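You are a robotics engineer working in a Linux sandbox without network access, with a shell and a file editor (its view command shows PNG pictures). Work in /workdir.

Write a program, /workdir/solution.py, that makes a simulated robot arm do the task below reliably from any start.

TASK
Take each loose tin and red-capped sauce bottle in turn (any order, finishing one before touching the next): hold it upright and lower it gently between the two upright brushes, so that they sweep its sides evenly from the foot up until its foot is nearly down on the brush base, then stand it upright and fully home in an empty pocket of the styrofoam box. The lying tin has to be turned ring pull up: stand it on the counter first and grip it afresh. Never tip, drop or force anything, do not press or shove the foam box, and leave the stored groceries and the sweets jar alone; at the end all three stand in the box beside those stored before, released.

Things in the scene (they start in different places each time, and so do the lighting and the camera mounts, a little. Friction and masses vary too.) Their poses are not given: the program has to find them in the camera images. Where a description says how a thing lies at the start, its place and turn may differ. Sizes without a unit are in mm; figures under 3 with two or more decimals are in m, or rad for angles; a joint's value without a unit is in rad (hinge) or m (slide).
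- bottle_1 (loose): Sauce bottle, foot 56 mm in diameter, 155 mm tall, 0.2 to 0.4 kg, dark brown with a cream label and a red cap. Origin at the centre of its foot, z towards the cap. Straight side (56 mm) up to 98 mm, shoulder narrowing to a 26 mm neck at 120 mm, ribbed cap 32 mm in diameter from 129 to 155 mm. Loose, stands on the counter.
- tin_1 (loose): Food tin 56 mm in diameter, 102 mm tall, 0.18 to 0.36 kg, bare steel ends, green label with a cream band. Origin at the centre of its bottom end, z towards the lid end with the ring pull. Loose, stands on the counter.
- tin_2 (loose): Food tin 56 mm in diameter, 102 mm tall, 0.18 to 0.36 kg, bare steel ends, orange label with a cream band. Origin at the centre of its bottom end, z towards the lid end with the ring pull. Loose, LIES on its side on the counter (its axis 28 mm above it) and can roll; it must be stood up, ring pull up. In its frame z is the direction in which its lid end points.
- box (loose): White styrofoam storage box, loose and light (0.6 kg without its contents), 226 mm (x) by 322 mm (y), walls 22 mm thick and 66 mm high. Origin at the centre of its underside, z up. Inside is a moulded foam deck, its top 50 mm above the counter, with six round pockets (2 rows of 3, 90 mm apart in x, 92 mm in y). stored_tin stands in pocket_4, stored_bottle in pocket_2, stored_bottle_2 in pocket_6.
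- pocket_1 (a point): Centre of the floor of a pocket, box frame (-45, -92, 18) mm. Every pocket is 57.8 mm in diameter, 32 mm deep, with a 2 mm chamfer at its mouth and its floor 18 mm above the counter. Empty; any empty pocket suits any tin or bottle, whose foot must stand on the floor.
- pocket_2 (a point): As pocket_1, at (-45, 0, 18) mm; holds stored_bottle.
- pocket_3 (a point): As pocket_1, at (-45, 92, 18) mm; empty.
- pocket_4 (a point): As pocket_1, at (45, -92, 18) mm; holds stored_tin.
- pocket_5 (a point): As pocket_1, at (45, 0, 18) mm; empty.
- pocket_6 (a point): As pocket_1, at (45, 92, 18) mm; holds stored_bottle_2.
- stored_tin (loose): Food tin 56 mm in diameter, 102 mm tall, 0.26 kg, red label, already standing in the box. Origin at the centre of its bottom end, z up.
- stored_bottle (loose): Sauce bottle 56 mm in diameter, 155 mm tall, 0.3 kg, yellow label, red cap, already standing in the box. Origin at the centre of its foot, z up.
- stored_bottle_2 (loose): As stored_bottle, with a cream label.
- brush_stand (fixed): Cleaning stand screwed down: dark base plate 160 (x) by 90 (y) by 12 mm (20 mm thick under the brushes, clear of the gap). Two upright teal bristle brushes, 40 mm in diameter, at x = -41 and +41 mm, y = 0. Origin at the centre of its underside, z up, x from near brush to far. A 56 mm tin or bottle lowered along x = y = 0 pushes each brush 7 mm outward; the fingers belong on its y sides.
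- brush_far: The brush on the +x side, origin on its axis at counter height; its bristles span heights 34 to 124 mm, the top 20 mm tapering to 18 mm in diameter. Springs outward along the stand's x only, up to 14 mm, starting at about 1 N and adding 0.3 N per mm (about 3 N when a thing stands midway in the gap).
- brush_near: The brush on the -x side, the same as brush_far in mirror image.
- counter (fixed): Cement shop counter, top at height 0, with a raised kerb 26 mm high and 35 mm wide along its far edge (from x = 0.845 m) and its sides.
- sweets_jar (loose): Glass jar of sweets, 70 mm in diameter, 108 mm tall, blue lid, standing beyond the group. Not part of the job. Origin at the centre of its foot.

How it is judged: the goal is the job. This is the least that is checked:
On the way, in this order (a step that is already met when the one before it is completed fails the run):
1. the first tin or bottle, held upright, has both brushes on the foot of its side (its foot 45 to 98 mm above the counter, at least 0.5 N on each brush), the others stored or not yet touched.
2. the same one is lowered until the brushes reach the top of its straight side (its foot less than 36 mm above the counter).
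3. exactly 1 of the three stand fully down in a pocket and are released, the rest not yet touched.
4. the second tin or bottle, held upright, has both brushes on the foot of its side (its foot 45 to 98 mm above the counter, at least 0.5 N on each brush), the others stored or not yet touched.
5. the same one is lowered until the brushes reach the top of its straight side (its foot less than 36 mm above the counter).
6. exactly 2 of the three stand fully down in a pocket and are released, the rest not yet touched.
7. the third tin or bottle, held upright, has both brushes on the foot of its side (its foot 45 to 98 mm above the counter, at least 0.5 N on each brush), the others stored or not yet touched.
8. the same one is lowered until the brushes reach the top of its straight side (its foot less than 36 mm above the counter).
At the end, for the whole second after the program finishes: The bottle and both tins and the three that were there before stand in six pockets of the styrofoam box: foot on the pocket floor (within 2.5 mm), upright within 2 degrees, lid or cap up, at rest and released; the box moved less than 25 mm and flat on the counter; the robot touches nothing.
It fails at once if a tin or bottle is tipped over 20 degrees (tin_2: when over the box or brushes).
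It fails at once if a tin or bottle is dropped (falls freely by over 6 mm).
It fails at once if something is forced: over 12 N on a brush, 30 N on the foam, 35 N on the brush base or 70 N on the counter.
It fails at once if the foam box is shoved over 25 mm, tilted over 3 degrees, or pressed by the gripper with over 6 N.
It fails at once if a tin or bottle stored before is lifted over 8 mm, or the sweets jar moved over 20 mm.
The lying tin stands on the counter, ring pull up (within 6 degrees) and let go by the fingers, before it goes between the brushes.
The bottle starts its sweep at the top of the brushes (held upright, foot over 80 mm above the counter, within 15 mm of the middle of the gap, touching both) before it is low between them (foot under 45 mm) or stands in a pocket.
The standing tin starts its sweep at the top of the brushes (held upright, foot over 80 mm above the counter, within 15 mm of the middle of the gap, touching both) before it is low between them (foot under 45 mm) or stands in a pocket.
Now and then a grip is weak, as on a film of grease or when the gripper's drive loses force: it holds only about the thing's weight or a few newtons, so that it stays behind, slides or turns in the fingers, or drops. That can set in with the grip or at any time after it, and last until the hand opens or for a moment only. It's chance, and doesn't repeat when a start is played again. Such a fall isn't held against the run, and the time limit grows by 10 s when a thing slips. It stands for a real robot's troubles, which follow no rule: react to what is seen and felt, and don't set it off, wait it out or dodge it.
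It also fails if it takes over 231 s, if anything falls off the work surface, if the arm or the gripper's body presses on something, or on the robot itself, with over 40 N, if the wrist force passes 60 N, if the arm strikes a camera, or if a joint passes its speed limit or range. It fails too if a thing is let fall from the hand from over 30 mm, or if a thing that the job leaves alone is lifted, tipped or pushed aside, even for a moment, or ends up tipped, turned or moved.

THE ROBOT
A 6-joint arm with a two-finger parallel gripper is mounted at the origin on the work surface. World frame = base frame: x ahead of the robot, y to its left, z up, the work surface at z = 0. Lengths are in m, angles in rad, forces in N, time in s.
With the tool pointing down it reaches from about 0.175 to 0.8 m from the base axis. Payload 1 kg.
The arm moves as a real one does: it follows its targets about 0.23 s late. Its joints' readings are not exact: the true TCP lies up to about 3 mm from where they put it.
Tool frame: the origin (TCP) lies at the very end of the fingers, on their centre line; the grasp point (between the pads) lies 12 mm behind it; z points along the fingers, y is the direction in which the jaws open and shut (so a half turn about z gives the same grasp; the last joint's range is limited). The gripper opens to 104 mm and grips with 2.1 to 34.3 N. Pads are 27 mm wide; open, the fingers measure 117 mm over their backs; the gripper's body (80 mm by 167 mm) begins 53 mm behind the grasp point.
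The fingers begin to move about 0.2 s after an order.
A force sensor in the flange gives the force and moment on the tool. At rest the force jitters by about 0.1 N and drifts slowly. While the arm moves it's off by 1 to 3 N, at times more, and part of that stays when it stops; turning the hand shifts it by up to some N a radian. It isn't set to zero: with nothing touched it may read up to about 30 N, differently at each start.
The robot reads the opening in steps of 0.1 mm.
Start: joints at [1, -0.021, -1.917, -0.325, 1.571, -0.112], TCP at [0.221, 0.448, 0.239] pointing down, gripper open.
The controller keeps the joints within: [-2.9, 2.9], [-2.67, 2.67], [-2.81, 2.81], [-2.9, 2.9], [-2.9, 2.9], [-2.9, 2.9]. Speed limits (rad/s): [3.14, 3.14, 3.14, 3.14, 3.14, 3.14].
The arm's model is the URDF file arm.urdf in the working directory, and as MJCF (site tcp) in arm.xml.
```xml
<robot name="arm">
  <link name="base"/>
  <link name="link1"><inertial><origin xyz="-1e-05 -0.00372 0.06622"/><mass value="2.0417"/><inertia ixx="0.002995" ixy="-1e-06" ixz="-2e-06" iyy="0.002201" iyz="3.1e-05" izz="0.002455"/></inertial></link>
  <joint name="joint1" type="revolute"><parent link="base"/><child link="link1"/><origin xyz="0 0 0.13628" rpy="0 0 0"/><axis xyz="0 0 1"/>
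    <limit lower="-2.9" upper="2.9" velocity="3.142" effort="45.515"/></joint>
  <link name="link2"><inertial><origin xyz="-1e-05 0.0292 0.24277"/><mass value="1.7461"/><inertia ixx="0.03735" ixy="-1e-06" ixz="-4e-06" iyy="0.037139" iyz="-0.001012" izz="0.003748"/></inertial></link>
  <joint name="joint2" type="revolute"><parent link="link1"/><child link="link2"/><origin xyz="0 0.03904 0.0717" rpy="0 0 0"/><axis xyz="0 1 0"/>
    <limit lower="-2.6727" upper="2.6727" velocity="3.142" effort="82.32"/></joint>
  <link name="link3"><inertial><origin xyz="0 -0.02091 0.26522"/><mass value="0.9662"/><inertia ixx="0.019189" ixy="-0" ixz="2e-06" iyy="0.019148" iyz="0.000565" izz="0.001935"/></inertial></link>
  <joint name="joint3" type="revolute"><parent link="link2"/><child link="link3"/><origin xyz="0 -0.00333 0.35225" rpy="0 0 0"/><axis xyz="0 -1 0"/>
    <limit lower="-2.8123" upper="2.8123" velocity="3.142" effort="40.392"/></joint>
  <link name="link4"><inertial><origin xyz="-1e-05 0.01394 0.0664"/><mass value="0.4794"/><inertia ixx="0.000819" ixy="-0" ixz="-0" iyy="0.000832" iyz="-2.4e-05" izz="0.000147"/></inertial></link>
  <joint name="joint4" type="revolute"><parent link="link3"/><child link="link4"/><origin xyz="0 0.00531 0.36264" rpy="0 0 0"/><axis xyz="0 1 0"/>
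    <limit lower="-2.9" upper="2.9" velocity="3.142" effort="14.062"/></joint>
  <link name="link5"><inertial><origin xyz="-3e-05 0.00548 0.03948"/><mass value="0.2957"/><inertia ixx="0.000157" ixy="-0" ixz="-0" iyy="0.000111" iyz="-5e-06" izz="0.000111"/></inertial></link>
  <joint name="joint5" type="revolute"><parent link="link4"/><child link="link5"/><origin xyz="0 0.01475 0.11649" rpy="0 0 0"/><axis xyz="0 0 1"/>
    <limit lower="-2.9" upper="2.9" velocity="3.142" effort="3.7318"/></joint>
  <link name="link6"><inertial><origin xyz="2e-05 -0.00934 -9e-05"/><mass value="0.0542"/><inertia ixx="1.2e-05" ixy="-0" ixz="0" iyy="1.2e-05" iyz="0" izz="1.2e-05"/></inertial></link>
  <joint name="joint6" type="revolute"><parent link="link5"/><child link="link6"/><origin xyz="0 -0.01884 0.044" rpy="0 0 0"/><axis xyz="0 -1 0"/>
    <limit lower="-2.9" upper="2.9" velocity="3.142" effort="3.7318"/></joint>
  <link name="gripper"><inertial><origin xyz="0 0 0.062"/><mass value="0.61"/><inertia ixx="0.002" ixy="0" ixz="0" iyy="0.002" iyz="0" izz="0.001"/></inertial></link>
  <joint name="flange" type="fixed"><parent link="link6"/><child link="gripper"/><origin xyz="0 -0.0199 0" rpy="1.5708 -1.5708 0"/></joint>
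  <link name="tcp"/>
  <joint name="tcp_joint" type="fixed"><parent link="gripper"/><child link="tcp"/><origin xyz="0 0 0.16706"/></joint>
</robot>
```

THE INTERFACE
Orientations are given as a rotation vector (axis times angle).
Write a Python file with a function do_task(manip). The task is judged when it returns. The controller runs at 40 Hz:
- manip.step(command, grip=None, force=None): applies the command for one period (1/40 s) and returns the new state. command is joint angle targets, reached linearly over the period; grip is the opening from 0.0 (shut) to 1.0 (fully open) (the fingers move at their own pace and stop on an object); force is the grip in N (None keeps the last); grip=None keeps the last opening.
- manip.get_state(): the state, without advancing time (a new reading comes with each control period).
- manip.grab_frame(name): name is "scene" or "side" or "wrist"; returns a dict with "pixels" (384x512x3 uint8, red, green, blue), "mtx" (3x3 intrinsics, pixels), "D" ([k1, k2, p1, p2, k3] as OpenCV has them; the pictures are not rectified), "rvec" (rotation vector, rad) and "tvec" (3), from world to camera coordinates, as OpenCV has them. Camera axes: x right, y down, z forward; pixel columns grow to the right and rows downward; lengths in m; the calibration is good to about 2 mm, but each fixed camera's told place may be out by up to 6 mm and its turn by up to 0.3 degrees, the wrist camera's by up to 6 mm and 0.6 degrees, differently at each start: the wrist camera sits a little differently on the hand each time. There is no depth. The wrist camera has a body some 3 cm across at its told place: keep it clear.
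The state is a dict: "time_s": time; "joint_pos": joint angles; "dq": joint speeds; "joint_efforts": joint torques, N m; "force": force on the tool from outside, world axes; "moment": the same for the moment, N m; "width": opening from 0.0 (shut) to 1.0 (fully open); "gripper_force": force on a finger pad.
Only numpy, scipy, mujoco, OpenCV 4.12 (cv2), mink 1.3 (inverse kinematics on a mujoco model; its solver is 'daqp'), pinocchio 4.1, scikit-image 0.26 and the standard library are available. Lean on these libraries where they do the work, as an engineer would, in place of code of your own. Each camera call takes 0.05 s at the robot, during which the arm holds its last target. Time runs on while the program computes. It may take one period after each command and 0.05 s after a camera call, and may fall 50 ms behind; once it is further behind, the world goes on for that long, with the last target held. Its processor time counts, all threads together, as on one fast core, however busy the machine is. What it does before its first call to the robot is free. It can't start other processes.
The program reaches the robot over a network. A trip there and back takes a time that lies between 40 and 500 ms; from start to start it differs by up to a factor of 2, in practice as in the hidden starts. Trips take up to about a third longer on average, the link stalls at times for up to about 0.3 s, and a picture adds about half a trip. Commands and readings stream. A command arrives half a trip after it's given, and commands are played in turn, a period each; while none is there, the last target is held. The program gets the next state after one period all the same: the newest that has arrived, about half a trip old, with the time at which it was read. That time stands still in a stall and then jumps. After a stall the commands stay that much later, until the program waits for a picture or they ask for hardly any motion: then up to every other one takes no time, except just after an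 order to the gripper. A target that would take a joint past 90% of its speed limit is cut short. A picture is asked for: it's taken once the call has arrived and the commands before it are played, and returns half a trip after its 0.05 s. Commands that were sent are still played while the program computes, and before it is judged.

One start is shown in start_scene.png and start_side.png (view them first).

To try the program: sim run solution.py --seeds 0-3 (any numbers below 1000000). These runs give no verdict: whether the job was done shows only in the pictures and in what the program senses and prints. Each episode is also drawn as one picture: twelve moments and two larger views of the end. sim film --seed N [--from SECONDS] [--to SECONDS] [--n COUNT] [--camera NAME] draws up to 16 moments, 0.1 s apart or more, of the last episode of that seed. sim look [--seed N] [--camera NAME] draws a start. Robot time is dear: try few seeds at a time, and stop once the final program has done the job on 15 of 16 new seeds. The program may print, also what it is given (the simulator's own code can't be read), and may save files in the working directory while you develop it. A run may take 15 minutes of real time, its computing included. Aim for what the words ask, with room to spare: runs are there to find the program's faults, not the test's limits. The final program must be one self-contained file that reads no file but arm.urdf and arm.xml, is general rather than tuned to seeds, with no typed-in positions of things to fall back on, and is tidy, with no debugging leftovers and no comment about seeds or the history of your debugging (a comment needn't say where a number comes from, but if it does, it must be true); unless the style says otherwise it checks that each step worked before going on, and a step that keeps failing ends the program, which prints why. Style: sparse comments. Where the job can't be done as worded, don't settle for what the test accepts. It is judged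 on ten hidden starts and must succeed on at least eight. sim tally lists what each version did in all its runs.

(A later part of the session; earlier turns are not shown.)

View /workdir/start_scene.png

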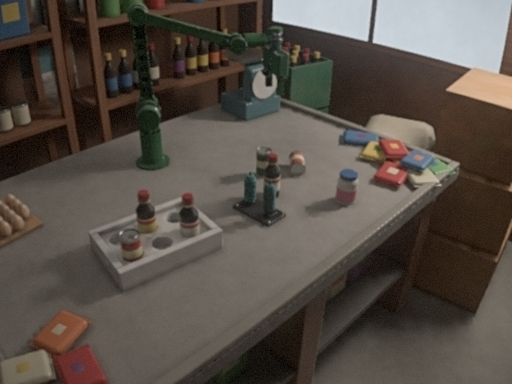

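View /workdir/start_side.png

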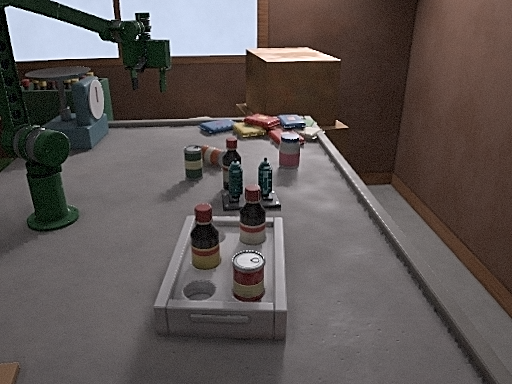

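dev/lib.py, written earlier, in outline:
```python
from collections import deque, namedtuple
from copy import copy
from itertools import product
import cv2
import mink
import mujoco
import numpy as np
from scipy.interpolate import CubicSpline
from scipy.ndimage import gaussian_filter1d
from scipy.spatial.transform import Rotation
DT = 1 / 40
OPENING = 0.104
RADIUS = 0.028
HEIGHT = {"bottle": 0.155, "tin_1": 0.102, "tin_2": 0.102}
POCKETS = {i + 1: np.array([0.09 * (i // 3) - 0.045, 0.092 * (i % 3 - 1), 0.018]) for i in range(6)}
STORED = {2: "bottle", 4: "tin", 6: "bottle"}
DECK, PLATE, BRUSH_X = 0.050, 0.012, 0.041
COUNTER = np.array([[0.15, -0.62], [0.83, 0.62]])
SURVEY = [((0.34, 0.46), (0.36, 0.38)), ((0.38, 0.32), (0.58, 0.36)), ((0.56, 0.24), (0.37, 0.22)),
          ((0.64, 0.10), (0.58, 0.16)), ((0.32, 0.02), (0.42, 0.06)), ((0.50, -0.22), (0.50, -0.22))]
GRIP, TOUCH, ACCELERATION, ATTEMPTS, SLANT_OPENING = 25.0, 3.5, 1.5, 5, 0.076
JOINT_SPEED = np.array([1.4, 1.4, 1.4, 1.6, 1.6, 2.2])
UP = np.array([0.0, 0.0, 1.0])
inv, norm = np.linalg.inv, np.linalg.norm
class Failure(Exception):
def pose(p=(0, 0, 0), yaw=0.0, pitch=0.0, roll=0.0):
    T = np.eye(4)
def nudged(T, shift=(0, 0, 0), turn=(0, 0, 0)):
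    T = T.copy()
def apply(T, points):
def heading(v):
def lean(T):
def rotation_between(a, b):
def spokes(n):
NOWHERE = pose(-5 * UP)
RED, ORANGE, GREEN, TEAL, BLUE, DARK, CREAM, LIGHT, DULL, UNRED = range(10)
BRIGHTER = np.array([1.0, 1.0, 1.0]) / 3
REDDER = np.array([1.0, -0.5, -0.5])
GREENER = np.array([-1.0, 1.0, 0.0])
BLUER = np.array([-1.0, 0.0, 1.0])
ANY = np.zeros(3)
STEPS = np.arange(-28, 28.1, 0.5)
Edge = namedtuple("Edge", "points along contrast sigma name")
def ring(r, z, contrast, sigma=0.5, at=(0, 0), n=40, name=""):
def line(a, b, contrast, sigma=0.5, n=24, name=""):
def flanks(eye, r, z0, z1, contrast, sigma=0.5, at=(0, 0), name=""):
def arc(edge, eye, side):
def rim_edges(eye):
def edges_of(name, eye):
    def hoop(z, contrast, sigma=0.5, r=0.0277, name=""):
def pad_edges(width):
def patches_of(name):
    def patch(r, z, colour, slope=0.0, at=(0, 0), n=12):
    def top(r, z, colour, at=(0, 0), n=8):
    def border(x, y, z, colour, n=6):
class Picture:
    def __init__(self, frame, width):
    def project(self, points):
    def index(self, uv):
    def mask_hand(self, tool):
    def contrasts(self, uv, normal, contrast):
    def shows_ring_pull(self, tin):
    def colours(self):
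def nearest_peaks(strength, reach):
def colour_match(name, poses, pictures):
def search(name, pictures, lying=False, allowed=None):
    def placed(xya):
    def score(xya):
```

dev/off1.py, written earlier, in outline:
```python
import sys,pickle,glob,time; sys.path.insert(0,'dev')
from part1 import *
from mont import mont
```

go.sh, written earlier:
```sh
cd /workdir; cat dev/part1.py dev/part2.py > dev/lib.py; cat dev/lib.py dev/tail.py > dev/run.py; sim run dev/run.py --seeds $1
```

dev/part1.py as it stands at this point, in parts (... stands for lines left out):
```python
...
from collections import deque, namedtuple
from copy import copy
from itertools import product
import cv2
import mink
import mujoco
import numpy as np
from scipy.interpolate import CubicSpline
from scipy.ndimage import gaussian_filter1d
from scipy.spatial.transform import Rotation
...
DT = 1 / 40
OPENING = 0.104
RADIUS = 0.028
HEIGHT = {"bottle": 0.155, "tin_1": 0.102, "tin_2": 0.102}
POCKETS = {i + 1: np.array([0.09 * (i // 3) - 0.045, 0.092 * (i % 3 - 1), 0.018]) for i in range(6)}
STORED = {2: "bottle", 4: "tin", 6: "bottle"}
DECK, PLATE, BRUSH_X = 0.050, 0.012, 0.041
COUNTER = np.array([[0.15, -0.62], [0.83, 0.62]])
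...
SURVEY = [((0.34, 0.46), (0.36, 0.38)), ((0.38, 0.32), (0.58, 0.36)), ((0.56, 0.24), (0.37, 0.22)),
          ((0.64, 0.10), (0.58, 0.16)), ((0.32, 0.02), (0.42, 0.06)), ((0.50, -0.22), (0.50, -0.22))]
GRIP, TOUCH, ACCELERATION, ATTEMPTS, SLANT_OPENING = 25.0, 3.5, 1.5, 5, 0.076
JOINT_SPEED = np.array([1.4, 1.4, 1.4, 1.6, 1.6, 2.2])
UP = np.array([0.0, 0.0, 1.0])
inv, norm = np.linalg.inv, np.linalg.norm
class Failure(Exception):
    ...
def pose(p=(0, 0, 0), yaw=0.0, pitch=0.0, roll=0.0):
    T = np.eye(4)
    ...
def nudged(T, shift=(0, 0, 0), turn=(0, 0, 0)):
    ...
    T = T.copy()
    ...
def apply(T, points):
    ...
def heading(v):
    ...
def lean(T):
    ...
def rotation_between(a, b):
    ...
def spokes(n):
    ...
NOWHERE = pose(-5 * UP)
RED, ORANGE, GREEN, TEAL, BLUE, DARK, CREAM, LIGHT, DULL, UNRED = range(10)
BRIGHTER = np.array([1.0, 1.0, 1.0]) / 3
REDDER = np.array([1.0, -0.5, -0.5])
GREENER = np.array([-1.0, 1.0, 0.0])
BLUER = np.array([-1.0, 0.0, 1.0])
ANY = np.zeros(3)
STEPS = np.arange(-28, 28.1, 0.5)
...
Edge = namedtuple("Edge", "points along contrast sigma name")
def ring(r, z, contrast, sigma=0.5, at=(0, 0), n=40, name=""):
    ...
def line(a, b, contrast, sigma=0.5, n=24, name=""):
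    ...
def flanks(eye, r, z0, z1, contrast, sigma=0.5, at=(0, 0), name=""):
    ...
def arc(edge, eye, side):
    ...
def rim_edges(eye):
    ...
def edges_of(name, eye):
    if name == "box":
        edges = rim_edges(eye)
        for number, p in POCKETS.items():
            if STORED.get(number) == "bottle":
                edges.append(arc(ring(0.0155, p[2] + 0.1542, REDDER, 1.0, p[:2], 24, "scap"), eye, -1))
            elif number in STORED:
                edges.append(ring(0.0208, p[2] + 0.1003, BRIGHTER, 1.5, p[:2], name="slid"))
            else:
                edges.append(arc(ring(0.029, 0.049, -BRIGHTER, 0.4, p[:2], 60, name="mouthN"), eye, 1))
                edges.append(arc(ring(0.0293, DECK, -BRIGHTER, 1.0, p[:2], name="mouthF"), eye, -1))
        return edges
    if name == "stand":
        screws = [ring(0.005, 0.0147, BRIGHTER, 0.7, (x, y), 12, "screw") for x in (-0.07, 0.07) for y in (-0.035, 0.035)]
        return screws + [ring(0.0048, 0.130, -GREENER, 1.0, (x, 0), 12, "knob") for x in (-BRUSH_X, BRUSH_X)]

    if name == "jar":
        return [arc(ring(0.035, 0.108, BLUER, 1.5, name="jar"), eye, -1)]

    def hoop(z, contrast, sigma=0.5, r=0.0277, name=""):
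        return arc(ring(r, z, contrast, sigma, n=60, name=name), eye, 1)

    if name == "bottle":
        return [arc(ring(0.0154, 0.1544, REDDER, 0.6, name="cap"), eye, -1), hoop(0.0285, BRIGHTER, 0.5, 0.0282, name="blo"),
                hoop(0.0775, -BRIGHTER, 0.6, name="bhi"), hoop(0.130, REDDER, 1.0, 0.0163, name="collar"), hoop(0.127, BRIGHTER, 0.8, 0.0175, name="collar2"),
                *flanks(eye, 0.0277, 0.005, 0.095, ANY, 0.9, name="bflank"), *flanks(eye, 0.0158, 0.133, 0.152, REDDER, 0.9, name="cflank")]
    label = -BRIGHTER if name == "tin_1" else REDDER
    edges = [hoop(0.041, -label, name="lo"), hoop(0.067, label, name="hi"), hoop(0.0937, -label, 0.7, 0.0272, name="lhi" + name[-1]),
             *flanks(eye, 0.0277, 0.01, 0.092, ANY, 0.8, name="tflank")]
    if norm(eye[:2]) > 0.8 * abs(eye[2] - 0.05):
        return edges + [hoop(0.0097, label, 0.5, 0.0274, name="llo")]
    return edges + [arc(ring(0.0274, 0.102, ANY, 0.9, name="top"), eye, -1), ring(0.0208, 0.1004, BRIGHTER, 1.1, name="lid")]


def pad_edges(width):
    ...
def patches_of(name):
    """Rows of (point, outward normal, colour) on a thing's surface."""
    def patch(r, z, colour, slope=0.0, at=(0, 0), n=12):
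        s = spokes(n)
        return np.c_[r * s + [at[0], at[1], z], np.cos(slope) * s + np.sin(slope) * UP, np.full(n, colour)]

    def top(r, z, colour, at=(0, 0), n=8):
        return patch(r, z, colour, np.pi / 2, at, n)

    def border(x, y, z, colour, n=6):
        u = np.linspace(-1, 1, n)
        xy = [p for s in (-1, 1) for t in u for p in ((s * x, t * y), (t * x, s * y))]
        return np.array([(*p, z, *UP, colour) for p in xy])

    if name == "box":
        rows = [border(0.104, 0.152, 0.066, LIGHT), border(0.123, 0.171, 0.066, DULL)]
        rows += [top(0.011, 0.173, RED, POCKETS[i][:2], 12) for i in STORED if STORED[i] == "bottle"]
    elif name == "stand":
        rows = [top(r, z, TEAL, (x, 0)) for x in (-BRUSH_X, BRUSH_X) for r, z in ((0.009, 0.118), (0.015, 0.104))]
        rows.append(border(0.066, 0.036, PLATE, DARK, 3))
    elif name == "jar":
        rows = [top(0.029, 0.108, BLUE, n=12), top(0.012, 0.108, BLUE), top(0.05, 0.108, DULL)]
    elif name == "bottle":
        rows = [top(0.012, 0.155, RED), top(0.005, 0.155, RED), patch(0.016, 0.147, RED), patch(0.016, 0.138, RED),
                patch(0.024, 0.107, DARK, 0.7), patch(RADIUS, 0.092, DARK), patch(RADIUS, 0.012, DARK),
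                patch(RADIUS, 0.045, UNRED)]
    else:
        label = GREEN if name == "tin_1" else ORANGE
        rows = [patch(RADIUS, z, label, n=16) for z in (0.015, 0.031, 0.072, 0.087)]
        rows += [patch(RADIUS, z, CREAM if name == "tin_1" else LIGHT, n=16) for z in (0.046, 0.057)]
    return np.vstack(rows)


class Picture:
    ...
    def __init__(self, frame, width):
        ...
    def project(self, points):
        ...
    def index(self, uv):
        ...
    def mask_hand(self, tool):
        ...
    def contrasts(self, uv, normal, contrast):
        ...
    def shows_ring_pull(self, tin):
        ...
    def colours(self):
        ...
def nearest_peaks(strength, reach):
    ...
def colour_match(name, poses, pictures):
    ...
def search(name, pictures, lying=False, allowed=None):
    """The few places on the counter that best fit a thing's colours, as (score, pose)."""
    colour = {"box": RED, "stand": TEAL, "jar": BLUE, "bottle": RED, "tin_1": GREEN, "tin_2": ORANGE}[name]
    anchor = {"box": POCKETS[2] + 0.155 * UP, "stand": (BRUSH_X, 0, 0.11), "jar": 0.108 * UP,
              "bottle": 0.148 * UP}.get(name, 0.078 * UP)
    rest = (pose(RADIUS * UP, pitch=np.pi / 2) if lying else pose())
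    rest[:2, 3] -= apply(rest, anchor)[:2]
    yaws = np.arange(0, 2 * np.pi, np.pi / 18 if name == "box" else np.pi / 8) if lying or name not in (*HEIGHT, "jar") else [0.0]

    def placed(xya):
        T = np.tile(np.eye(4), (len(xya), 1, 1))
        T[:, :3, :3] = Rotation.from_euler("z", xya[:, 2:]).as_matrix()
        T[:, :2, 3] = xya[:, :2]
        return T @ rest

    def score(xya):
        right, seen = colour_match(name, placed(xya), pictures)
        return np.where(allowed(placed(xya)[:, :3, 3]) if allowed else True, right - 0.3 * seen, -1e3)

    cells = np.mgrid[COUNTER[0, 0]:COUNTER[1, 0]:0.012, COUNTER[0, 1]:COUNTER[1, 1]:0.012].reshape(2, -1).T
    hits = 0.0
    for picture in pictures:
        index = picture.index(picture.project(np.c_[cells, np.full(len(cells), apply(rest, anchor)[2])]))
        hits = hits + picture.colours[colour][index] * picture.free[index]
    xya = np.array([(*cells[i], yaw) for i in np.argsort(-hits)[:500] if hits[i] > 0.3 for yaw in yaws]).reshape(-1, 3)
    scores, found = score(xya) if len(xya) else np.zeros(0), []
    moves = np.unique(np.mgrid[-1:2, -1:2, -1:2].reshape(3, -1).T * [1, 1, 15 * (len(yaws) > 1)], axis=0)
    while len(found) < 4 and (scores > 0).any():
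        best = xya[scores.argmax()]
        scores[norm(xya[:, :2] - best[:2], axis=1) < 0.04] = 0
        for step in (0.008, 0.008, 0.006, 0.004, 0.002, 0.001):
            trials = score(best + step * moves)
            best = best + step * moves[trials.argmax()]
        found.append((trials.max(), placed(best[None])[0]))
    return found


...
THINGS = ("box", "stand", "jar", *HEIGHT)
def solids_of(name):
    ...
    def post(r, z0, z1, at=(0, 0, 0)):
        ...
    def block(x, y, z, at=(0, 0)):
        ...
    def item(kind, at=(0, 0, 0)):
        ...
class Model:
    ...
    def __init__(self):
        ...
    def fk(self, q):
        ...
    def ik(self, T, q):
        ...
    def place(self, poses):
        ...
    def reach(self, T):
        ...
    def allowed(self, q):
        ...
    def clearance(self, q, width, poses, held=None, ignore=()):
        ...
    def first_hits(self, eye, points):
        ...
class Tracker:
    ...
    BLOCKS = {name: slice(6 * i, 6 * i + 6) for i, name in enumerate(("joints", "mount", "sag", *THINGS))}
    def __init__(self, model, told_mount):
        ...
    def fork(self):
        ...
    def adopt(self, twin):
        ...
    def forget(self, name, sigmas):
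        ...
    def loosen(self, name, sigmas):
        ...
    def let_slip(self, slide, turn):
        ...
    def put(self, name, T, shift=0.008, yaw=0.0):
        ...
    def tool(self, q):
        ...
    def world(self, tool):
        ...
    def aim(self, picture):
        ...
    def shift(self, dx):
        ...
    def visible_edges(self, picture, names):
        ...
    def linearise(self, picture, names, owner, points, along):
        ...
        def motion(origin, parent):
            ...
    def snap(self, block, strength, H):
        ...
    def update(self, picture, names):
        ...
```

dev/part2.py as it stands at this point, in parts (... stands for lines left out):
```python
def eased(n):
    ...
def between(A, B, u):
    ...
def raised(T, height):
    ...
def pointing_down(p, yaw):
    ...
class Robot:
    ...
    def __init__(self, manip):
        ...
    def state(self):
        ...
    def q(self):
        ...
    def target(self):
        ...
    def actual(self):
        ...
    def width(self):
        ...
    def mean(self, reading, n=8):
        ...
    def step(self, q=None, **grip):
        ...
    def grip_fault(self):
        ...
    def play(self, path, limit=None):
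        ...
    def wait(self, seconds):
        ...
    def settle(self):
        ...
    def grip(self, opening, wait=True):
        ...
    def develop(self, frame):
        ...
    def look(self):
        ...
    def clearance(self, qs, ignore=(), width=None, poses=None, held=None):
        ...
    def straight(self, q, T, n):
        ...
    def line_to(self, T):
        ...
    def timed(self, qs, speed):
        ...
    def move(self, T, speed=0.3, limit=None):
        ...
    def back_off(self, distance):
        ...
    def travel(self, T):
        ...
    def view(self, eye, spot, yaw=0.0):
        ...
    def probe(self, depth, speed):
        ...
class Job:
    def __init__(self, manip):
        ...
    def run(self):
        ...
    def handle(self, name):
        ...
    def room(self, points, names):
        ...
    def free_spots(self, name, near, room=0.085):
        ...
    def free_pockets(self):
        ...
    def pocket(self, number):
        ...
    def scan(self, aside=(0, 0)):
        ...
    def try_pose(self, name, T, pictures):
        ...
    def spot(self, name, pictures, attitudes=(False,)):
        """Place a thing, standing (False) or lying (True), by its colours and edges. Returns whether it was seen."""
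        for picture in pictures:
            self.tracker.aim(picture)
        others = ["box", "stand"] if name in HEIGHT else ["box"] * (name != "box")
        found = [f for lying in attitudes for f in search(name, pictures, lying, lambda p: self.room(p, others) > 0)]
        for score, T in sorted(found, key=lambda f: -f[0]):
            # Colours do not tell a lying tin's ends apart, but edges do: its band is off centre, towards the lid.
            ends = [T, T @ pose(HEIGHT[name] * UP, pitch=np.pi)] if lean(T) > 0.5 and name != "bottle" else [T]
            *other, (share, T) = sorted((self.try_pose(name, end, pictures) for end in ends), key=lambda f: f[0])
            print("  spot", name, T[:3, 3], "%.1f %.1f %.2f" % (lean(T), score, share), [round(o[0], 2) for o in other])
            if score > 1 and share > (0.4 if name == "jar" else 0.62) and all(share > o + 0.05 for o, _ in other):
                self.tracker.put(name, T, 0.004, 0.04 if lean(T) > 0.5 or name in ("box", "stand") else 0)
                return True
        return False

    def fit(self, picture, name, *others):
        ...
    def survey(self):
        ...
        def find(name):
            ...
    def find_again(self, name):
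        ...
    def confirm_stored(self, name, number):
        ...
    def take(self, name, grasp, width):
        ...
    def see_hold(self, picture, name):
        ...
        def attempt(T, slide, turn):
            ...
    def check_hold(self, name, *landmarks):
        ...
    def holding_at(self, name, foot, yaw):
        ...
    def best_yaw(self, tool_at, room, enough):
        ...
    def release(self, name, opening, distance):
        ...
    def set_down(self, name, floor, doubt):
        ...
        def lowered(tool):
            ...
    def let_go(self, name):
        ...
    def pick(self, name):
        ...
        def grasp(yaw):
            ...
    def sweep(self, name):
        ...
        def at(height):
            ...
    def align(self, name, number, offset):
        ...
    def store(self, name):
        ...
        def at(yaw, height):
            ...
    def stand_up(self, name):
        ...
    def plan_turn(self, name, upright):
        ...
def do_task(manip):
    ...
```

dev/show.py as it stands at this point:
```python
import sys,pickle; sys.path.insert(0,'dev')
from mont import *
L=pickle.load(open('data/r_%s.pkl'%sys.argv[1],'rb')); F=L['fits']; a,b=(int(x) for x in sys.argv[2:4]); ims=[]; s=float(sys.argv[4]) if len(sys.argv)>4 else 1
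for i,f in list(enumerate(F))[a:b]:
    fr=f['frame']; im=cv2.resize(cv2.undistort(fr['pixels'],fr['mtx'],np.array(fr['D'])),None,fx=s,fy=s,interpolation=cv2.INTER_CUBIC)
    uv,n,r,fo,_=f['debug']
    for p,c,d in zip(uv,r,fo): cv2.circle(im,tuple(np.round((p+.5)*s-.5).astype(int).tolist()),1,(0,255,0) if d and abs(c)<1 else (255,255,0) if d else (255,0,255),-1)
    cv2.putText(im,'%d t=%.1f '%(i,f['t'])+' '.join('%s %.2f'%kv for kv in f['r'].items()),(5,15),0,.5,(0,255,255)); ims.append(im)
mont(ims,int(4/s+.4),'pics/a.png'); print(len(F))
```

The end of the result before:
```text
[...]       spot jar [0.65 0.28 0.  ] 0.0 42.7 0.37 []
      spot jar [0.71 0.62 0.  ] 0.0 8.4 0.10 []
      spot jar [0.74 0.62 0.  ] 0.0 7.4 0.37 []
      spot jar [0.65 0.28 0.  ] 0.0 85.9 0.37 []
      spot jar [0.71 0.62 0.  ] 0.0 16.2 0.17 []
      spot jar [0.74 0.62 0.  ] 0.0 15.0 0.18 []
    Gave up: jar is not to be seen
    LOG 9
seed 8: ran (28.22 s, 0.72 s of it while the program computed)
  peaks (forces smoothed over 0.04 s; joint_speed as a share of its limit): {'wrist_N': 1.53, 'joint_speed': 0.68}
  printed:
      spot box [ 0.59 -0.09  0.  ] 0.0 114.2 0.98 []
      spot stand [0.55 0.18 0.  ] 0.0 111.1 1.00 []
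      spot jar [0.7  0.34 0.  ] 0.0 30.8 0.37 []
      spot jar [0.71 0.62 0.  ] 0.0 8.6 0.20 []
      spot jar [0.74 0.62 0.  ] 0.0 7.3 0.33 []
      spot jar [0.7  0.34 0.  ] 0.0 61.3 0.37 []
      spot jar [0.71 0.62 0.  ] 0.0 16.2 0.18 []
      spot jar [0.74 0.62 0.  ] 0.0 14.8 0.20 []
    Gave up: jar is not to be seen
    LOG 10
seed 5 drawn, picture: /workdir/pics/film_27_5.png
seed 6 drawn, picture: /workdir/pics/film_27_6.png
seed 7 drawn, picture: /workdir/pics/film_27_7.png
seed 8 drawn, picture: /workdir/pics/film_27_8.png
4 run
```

```bash
cd /workdir; python - <<'E'
s=open('dev/part1.py').read()
a='''[arc(ring(0.035, 0.108, BLUER, 1.5, name="jar"), eye, -1)]'''
assert a in s
s=s.replace(a,'''[arc(ring(0.035, 0.108, BLUER, 1.5, n=90, name="jar"), eye, -1), *flanks(eye, 0.035, 0.01, 0.105, ANY, 1.5, name="jflank")]''')
s=s.replace("(sight).sum(1) > 0.03","(sight).sum(1) > 0.03")
open('dev/part1.py','w').write(s)
s=open('dev/part2.py').read()
s=s.replace('(0.4 if name == "jar" else 0.62)','0.62')
open('dev/part2.py','w').write(s)
E
cat dev/part1.py dev/part2.py > dev/lib.py
cat > dev/spottest.py <<'E'
import sys,time,pickle; sys.path.insert(0,'dev')
from lib import *
np.set_printoptions(precision=3,suppress=True,legacy='1.25')
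for k in sys.argv[1:]:
    L=pickle.load(open('data/r_%s.pkl'%k,'rb')); fr=[c[1] for c in L['calls'] if c[0]=='frame']; m=Model(); q0=L['calls'][0][1]['joint_pos']
    job=Job.__new__(Job); job.tracker=tr=Tracker(m,inv(m.fk(q0))@Picture(fr[0],.1).told); job.poses=tr.poses; pics=[]
    for f in fr[:9]:
        p=Picture(f,OPENING); p.q=m.reach(p.told@inv(tr.told_mount)); pics.append(p)
    job.fit(pics[0],'pads'); job.spot('box',pics[:7]); job.fit(pics[7],'box','pads'); job.fit(pics[8],'box','pads')
    for n in ('stand','jar',*HEIGHT): job.spot(n,pics[:7],(n=='tin_2',)) or print('MISS',n)
E
python dev/spottest.py 7 8 9 10
```

```text
  spot box [ 0.503 -0.257  0.   ] 0.0 64.5 0.96 []
  spot stand [0.505 0.177 0.   ] 0.0 103.1 1.00 []
  spot jar [0.668 0.322 0.   ] 0.0 29.7 0.49 []
  spot jar [0.704 0.633 0.   ] 0.0 8.2 0.40 []
  spot jar [0.736 0.623 0.   ] 0.0 7.2 0.33 []
MISS jar
  spot bottle [0.348 0.275 0.   ] 0.0 37.0 0.97 []
MISS tin_1
  spot tin_2 [0.491 0.326 0.028] 1.6 81.1 0.98 [0.61]
  spot box [ 0.507 -0.145  0.   ] 0.0 96.0 0.98 []
  spot stand [0.601 0.184 0.   ] 0.0 94.6 0.98 []
  spot jar [0.645 0.319 0.   ] 0.0 44.8 0.46 []
  spot jar [0.724 0.618 0.   ] 0.0 8.3 0.34 []
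  spot jar [0.736 0.625 0.   ] 0.0 8.3 0.26 []
MISS jar
  spot bottle [0.327 0.309 0.   ] 0.0 38.3 0.95 []
MISS tin_1
  spot tin_2 [0.575 0.411 0.028] 1.6 64.2 0.96 [0.61]
  spot box [ 0.501 -0.118  0.   ] 0.0 110.7 0.97 []
  spot stand [0.455 0.12  0.   ] 0.0 108.1 1.00 []
  spot jar [0.656 0.283 0.   ] 0.0 42.6 0.39 []
  spot jar [0.701 0.627 0.   ] 0.0 8.4 0.34 []
  spot jar [0.737 0.617 0.   ] 0.0 7.4 0.52 []
MISS jar
  spot bottle [0.518 0.248 0.   ] 0.0 82.3 0.98 []
  spot tin_1 [0.65  0.161 0.   ] 0.0 22.0 0.92 []
  spot tin_2 [0.368 0.315 0.028] 1.6 48.9 0.96 [0.58]
  spot box [ 0.595 -0.087  0.   ] 0.0 114.3 0.97 []
  spot stand [0.55  0.184 0.   ] 0.0 111.1 1.00 []
  spot jar [0.703 0.335 0.   ] 0.0 30.7 0.53 []
  spot jar [0.72  0.611 0.   ] 0.0 8.7 0.29 []
  spot jar [0.735 0.617 0.   ] 0.0 7.2 0.61 []
MISS jar
  spot bottle [0.551 0.289 0.   ] 0.0 84.8 0.99 []
MISS tin_1
  spot tin_2 [0.432 0.348 0.028] 1.6 83.5 0.96 [0.58]
```

```bash
cd /workdir; python - <<'E'
s=open('dev/part1.py').read()
def rep(a,b):
    global s
    assert a in s,a; s=s.replace(a,b)
rep("(scores > 0).any()","np.isfinite(scores).any()"); rep("< 0.04] = 0","< 0.04] = -np.inf"); rep("0.3 * seen, -1e3)","0.3 * seen, -np.inf)")
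rep("COUNTER[1, 0]:0.012, COUNTER[0, 1]:COUNTER[1, 1]:0.012]","COUNTER[1, 0]:cell, COUNTER[0, 1]:COUNTER[1, 1]:cell]")
rep("    cells = np.mgrid","    cell = 0.012 if len(yaws) > 1 else 0.006\n    cells = np.mgrid")
rep("np.argsort(-hits)[:500]","np.argsort(-hits)[:max(500, 4000 // len(yaws))]")
open('dev/part1.py','w').write(s)
E
cat dev/part1.py dev/part2.py > dev/lib.py
cat >> dev/spottest.py <<'E'
    if len(sys.argv)==3:
        from off1 import overlay,mont
        T=search('jar',pics[:7],False,lambda p:p[:,1]<.5)[0][1]; print(T[:3,3]); g=np.mgrid[-.05:.05:.0004,-.05:.05:.0004].T; ims=globals().get('ims',[])
        for p in pics[1:5]:
            im=cv2.remap(p.rgb,p.project(apply(T,np.dstack([g,np.full(g.shape[:2],.108)]))).astype(np.float32),None,1).astype(np.uint8); cv2.circle(im,(125,125),87,(255,255,0)); ims.append(im)
        mont(ims,4,'pics/a.png')
E
python dev/spottest.py 7 8 9 10 | grep -E "tin_1"; python dev/spottest.py 8 9 | grep -v spot
```

View /workdir/pics/a.png

```text
  spot tin_1 [0.649 0.174 0.   ] 0.0 18.6 0.90 []
  spot tin_1 [0.452 0.115 0.   ] 0.0 19.2 0.98 []
  spot tin_1 [0.65  0.161 0.   ] 0.0 22.0 0.92 []
  spot tin_1 [0.403 0.245 0.   ] 0.0 21.4 0.88 []
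MISS jar
[0.645 0.324 0.   ]
MISS jar
[0.654 0.288 0.   ]
```

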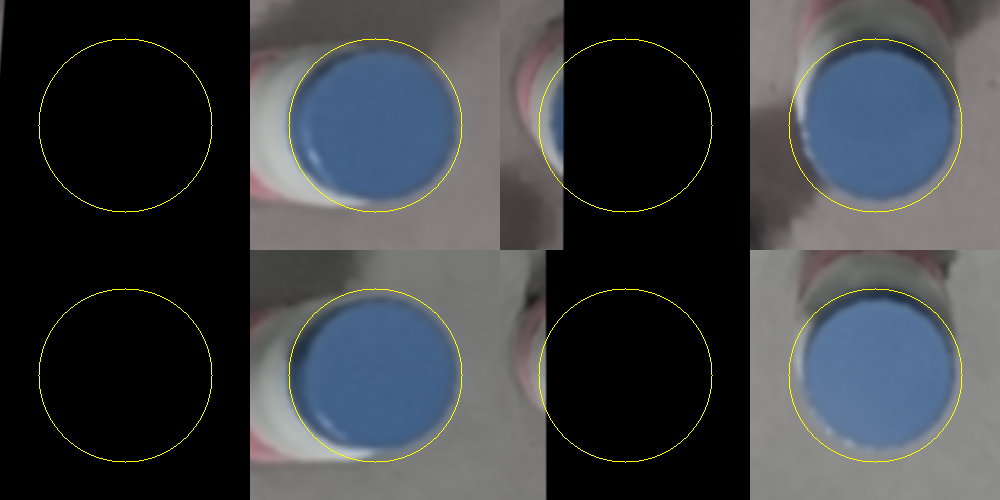

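```bash
cd /workdir; sed -i 's/ring(0.035, 0.108, BLUER/ring(0.0305, 0.108, BLUER/; s/flanks(eye, 0.035, 0.01, 0.105/flanks(eye, 0.0347, 0.01, 0.08/; s/top(0.029, 0.108, BLUE, n=12)/top(0.025, 0.108, BLUE, n=12)/' dev/part1.py; cat dev/part1.py dev/part2.py > dev/lib.py; python dev/spottest.py 7 8 9 10 | grep -E "jar|MISS"; bash dev/go.sh 5-6
```

```text
  spot jar [0.67  0.326 0.   ] 0.0 32.7 1.00 []
  spot jar [0.646 0.324 0.   ] 0.0 48.7 1.00 []
  spot jar [0.655 0.287 0.   ] 0.0 47.6 1.00 []
  spot jar [0.703 0.339 0.   ] 0.0 33.2 1.00 []
seed 5: ran (175.63 s, 2.87 s of it while the program computed)
  peaks (forces smoothed over 0.04 s; joint_speed as a share of its limit): {'wrist_N': 8.77, 'joint_speed': 0.68}
  printed:
      spot box [ 0.5  -0.26  0.  ] 0.0 63.6 0.97 []
      spot stand [0.5  0.18 0.  ] 0.0 102.8 1.00 []
      spot jar [0.67 0.33 0.  ] 0.0 32.8 1.00 []
      spot bottle [0.35 0.28 0.  ] 0.0 37.0 0.97 []
      spot tin_1 [0.65 0.17 0.  ] 0.0 18.7 0.90 []
      spot tin_2 [0.49 0.33 0.03] 1.6 80.9 0.98 [0.61]
      hold 23.4 0.86 3.81 1.00 [0.1  0.06 0.03] 
      hold 25.7 0.87 3.73 1.00 [ 0.04  0.08 -0.58] 
      hold 30.2 0.81 3.65 1.00 [-0.06 -0.15 -0.23] 
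      hold 33.0 0.86 3.72 1.00 [ 0.06  0.08 -0.39] 
      hold 35.2 0.77 2.99 1.04 [ 0.04 -0.01 -0.3 ] 
      hold 36.6 0.77 3.22 1.00 [-0.04 -0.04 -0.91] 
      error [-0.07  0.05 -0.26]
      seat 0.2762061835100138 (array([-1.99,  0.59,  5.87]), array([0.12, 0.4 , 0.02]))
      stored [-0.15  0.31 -0.32]
      ring 0.08649367930805056
      hold 52.7 0.86 3.61 0.99 [ 0.68  0.16 -0.01] 
      hold 55.2 0.81 3.47 1.00 [0.73 0.2  0.03] 
      hold 59.7 0.71 3.22 0.97 [ 0.84  0.24 -0.21] 
      hold 62.5 0.82 3.49 1.00 [0.77 0.21 0.06] 
      hold 67.1 0.90 3.49 1.00 [ 0.96  0.16 -0.37] 
      hold 68.5 0.96 3.75 1.00 [ 0.9   0.17 -0.37] 
      error [-0.26  0.02 -0.31]
      seat -0.14203196241729943 (array([-1.31,  1.37,  5.65]), array([ 0.21,  0.34, -0.01]))
      stored [ 0.53 -0.73 -0.48]
      spot tin_2 [0.49 0.33 0.03] 1.6 16.7 0.99 [0.59]
      plan 0.014 0 0.6 1 [0.44 0.36 0.  ] 1.8
      hold 87.7 0.97 3.50 1.00 [-0.07  0.    0.04] 
      hold 91.0 0.89 3.10 1.30 [-6.23 -0.07  1.55] tin_2 at 91 s: it moved in the fingers
      hold 91.8 0.91 3.10 1.00 [-0.1  -0.04 -0.02]   down 1.227539117128612 (array([-0.5 , -0.45,  6.38]), array([-0.98,  0.61, -0.08]))
      place 5 0.0
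      place None 0.4125
      spot tin_2 [0.45 0.35 0.  ] 0.0 -1.3 0.24 []
      spot tin_2 [0.42 0.4  0.  ] 0.0 -1.4 0.05 []
      spot tin_2 [0.47 0.31 0.03] 1.6 -6.0 0.21 [0.18]
      spot tin_2 [0.76 0.61 0.03] 1.6 0.8 0.18 [0.14]
      spot tin_2 [0.72 0.58 0.  ] 0.0 0.6 0.28 []
      spot tin_2 [0.69 0.62 0.  ] 0.0 0.2 0.40 []
      spot tin_2 [0.64 0.65 0.  ] 0.0 -3.2 0.33 []
      spot tin_2 [ 0.35 -0.33  0.03] 1.6 -4.4 0.03 [0.03]
      spot tin_2 [0.45 0.34 0.  ] 0.0 -7.8 0.21 []
      spot tin_2 [0.42 0.32 0.03] 1.6 -18.1 0.10 [0.09]
      spot tin_2 [0.47 0.32 0.03] 1.6 -21.6 0.14 [0.14]
    tin_2 at 111 s: it is not to be seen on the counter, between the brushes or in a pocket
      place 5 0.1674476797088262
      place None 0.0
      spot tin_2 [ 0.63 -0.66  0.03] 1.6 2.3 0.35 [0.23]
      spot tin_2 [ 0.52 -0.34  0.03] 1.6 0.4 0.10 [0.07]
      spot tin_2 [ 0.37 -0.13  0.03] 1.6 0.1 0.09 [0.05]
      spot tin_2 [ 0.58 -0.58  0.  ] 0.0 -1.3 0.13 []
      spot tin_2 [ 0.45 -0.24  0.03] 1.6 -4.7 0.05 [0.03]
      spot tin_2 [ 0.63 -0.66  0.03] 1.6 2.3 0.35 [0.23]
      spot tin_2 [0.76 0.61 0.03] 1.6 0.8 0.17 [0.14]
      spot tin_2 [0.72 0.58 0.  ] 0.0 0.6 0.23 []
      spot tin_2 [ 0.52 -0.34  0.03] 1.6 0.3 0.12 [0.1]
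      spot tin_2 [0.69 0.62 0.  ] 0.0 0.2 0.42 []
      spot tin_2 [ 0.57 -0.58  0.  ] 0.0 -2.7 0.15 []
      spot tin_2 [0.64 0.63 0.  ] 0.0 -3.6 0.36 []
      spot tin_2 [0.42 0.32 0.03] 1.6 -9.3 0.15 [0.11]
    tin_2 at 127 s: it is not to be seen on the counter, between the brushes or in a pocket
      place 5 0.19907834101382488
      place None 0.0
      spot tin_2 [ 0.56 -0.62  0.03] 1.6 1.7 0.17 [0.13]
      spot tin_2 [ 0.62 -0.31  0.03] 1.6 0.6 0.15 [0.06]
      spot tin_2 [ 0.59 -0.57  0.  ] 0.0 -1.4 0.15 []
      spot tin_2 [ 0.44 -0.26  0.03] 1.6 -4.3 0.00 [0.0]
      spot tin_2 [0.44 0.36 0.  ] 0.0 5.8 0.89 []
      ring 0.08361055666444887
      hold 148.7 0.91 3.10 1.04 [ 0.31  0.53 -0.75] 
      hold 150.8 0.90 3.07 1.00 [ 0.32  0.61 -0.67] 
      hold 155.3 0.87 3.19 1.00 [ 0.38  0.67 -0.04] 
      hold 158.1 0.89 3.07 1.00 [ 0.35  0.62 -0.69] 
      hold 162.3 0.93 2.39 1.01 [ 0.39  0.63 -1.02] 
      hold 163.8 0.91 2.45 1.01 [ 0.38  0.51 -1.57] 
      error [ 0.1   0.14 -0.23]
      seat 0.01253915739332645 (array([-2.41,  1.46,  6.  ]), array([0.23, 0.53, 0.01]))
      stored [ 0.27 -0.4  -1.5 ]
    All three are swept and stand in the box.
    LOG 12
seed 6: ran (129.3 s, 1.1 s of it while the program computed)
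  peaks (forces smoothed over 0.04 s; joint_speed as a share of its limit): {'wrist_N': 8.5, 'joint_speed': 0.68}
  printed:
      spot box [ 0.51 -0.15  0.  ] 0.0 96.0 0.98 []
      spot stand [0.6  0.18 0.  ] 0.0 94.7 0.98 []
      spot jar [0.65 0.32 0.  ] 0.0 48.7 1.00 []
      spot bottle [0.33 0.31 0.  ] 0.0 38.6 0.94 []
      spot tin_1 [0.45 0.12 0.  ] 0.0 19.2 0.98 []
      spot tin_2 [0.57 0.41 0.03] 1.6 64.3 0.96 [0.61]
      hold 23.9 0.88 3.50 1.01 [0.37 0.18 0.78] 
      hold 26.6 0.83 3.41 1.00 [0.46 0.22 1.01] 
      hold 31.2 0.87 3.42 1.00 [0.34 0.1  1.13] 
      hold 34.0 0.84 3.40 1.00 [0.48 0.28 0.96] 
      hold 35.8 0.79 3.04 1.00 [0.65 0.43 1.02] 
      hold 37.2 0.80 3.48 1.00 [0.58 0.38 1.11] 
      error [ 0.05 -0.11 -0.17]
      seat 0.1657479058844169 (array([-1.33,  0.08,  5.87]), array([0.01, 0.38, 0.  ]))
      stored [ 0.18 -0.05  0.5 ]
      ring 0.10046573519627412
      hold 53.2 0.96 3.75 1.00 [0.71 0.   0.1 ] 
      hold 55.6 0.96 3.78 1.00 [ 0.72 -0.02 -0.16] 
      hold 60.1 0.92 3.88 1.00 [ 0.35 -0.11 -0.22] 
      hold 62.9 0.96 3.77 1.00 [ 0.76 -0.03 -0.16] 
      hold 67.1 0.91 3.43 1.03 [ 1.05 -0.03  0.99] 
      hold 68.5 0.88 3.56 1.03 [ 0.97 -0.02  0.89] 
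      error [-0.16 -0.01  0.18]
      seat -0.3720352092003998 (array([-1.22,  0.59,  5.68]), array([ 0.1 ,  0.36, -0.01]))
      stored [ 0.73 -0.68 -0.07]
      spot tin_2 [0.57 0.41 0.03] 1.6 17.7 0.97 [0.61]
      plan 0.014 0 0.6 1 [0.5  0.42 0.  ] -0.6
      hold 87.6 0.84 2.98 1.00 [-0.37  0.01 -0.5 ] 
      hold 90.9 0.65 2.62 1.00 [-0.11 -0.09 -0.58] 
      down 0.5090405450996136 (array([-1.23, -0.64,  5.36]), array([0.5 , 0.16, 0.14]))
      ring 0.10002217786648925
      hold 102.2 0.89 2.56 0.99 [ 0.39 -0.15 -0.39] 
      hold 104.7 0.93 2.67 1.01 [ 0.39 -0.2  -0.17] 
      hold 109.2 0.95 3.23 1.00 [ 0.38 -0.21 -0.1 ] 
      hold 112.0 0.92 2.66 1.01 [ 0.47 -0.22 -0.14] 
      hold 115.8 0.88 2.41 1.01 [ 0.48 -0.31 -0.2 ] 
      hold 117.2 0.89 2.46 1.00 [ 0.49 -0.32 -0.1 ] 
      error [0.13 0.28 0.54]
      seat -1.0334518192492703 (array([-3.64,  0.64,  6.12]), array([0.1 , 0.74, 0.04]))
      stored [ 0.14 -0.52 -0.95]
    All three are swept and stand in the box.
    LOG 11
seed 5 drawn, picture: /workdir/pics/film_29_5.png
seed 6 drawn, picture: /workdir/pics/film_29_6.png
2 run
```

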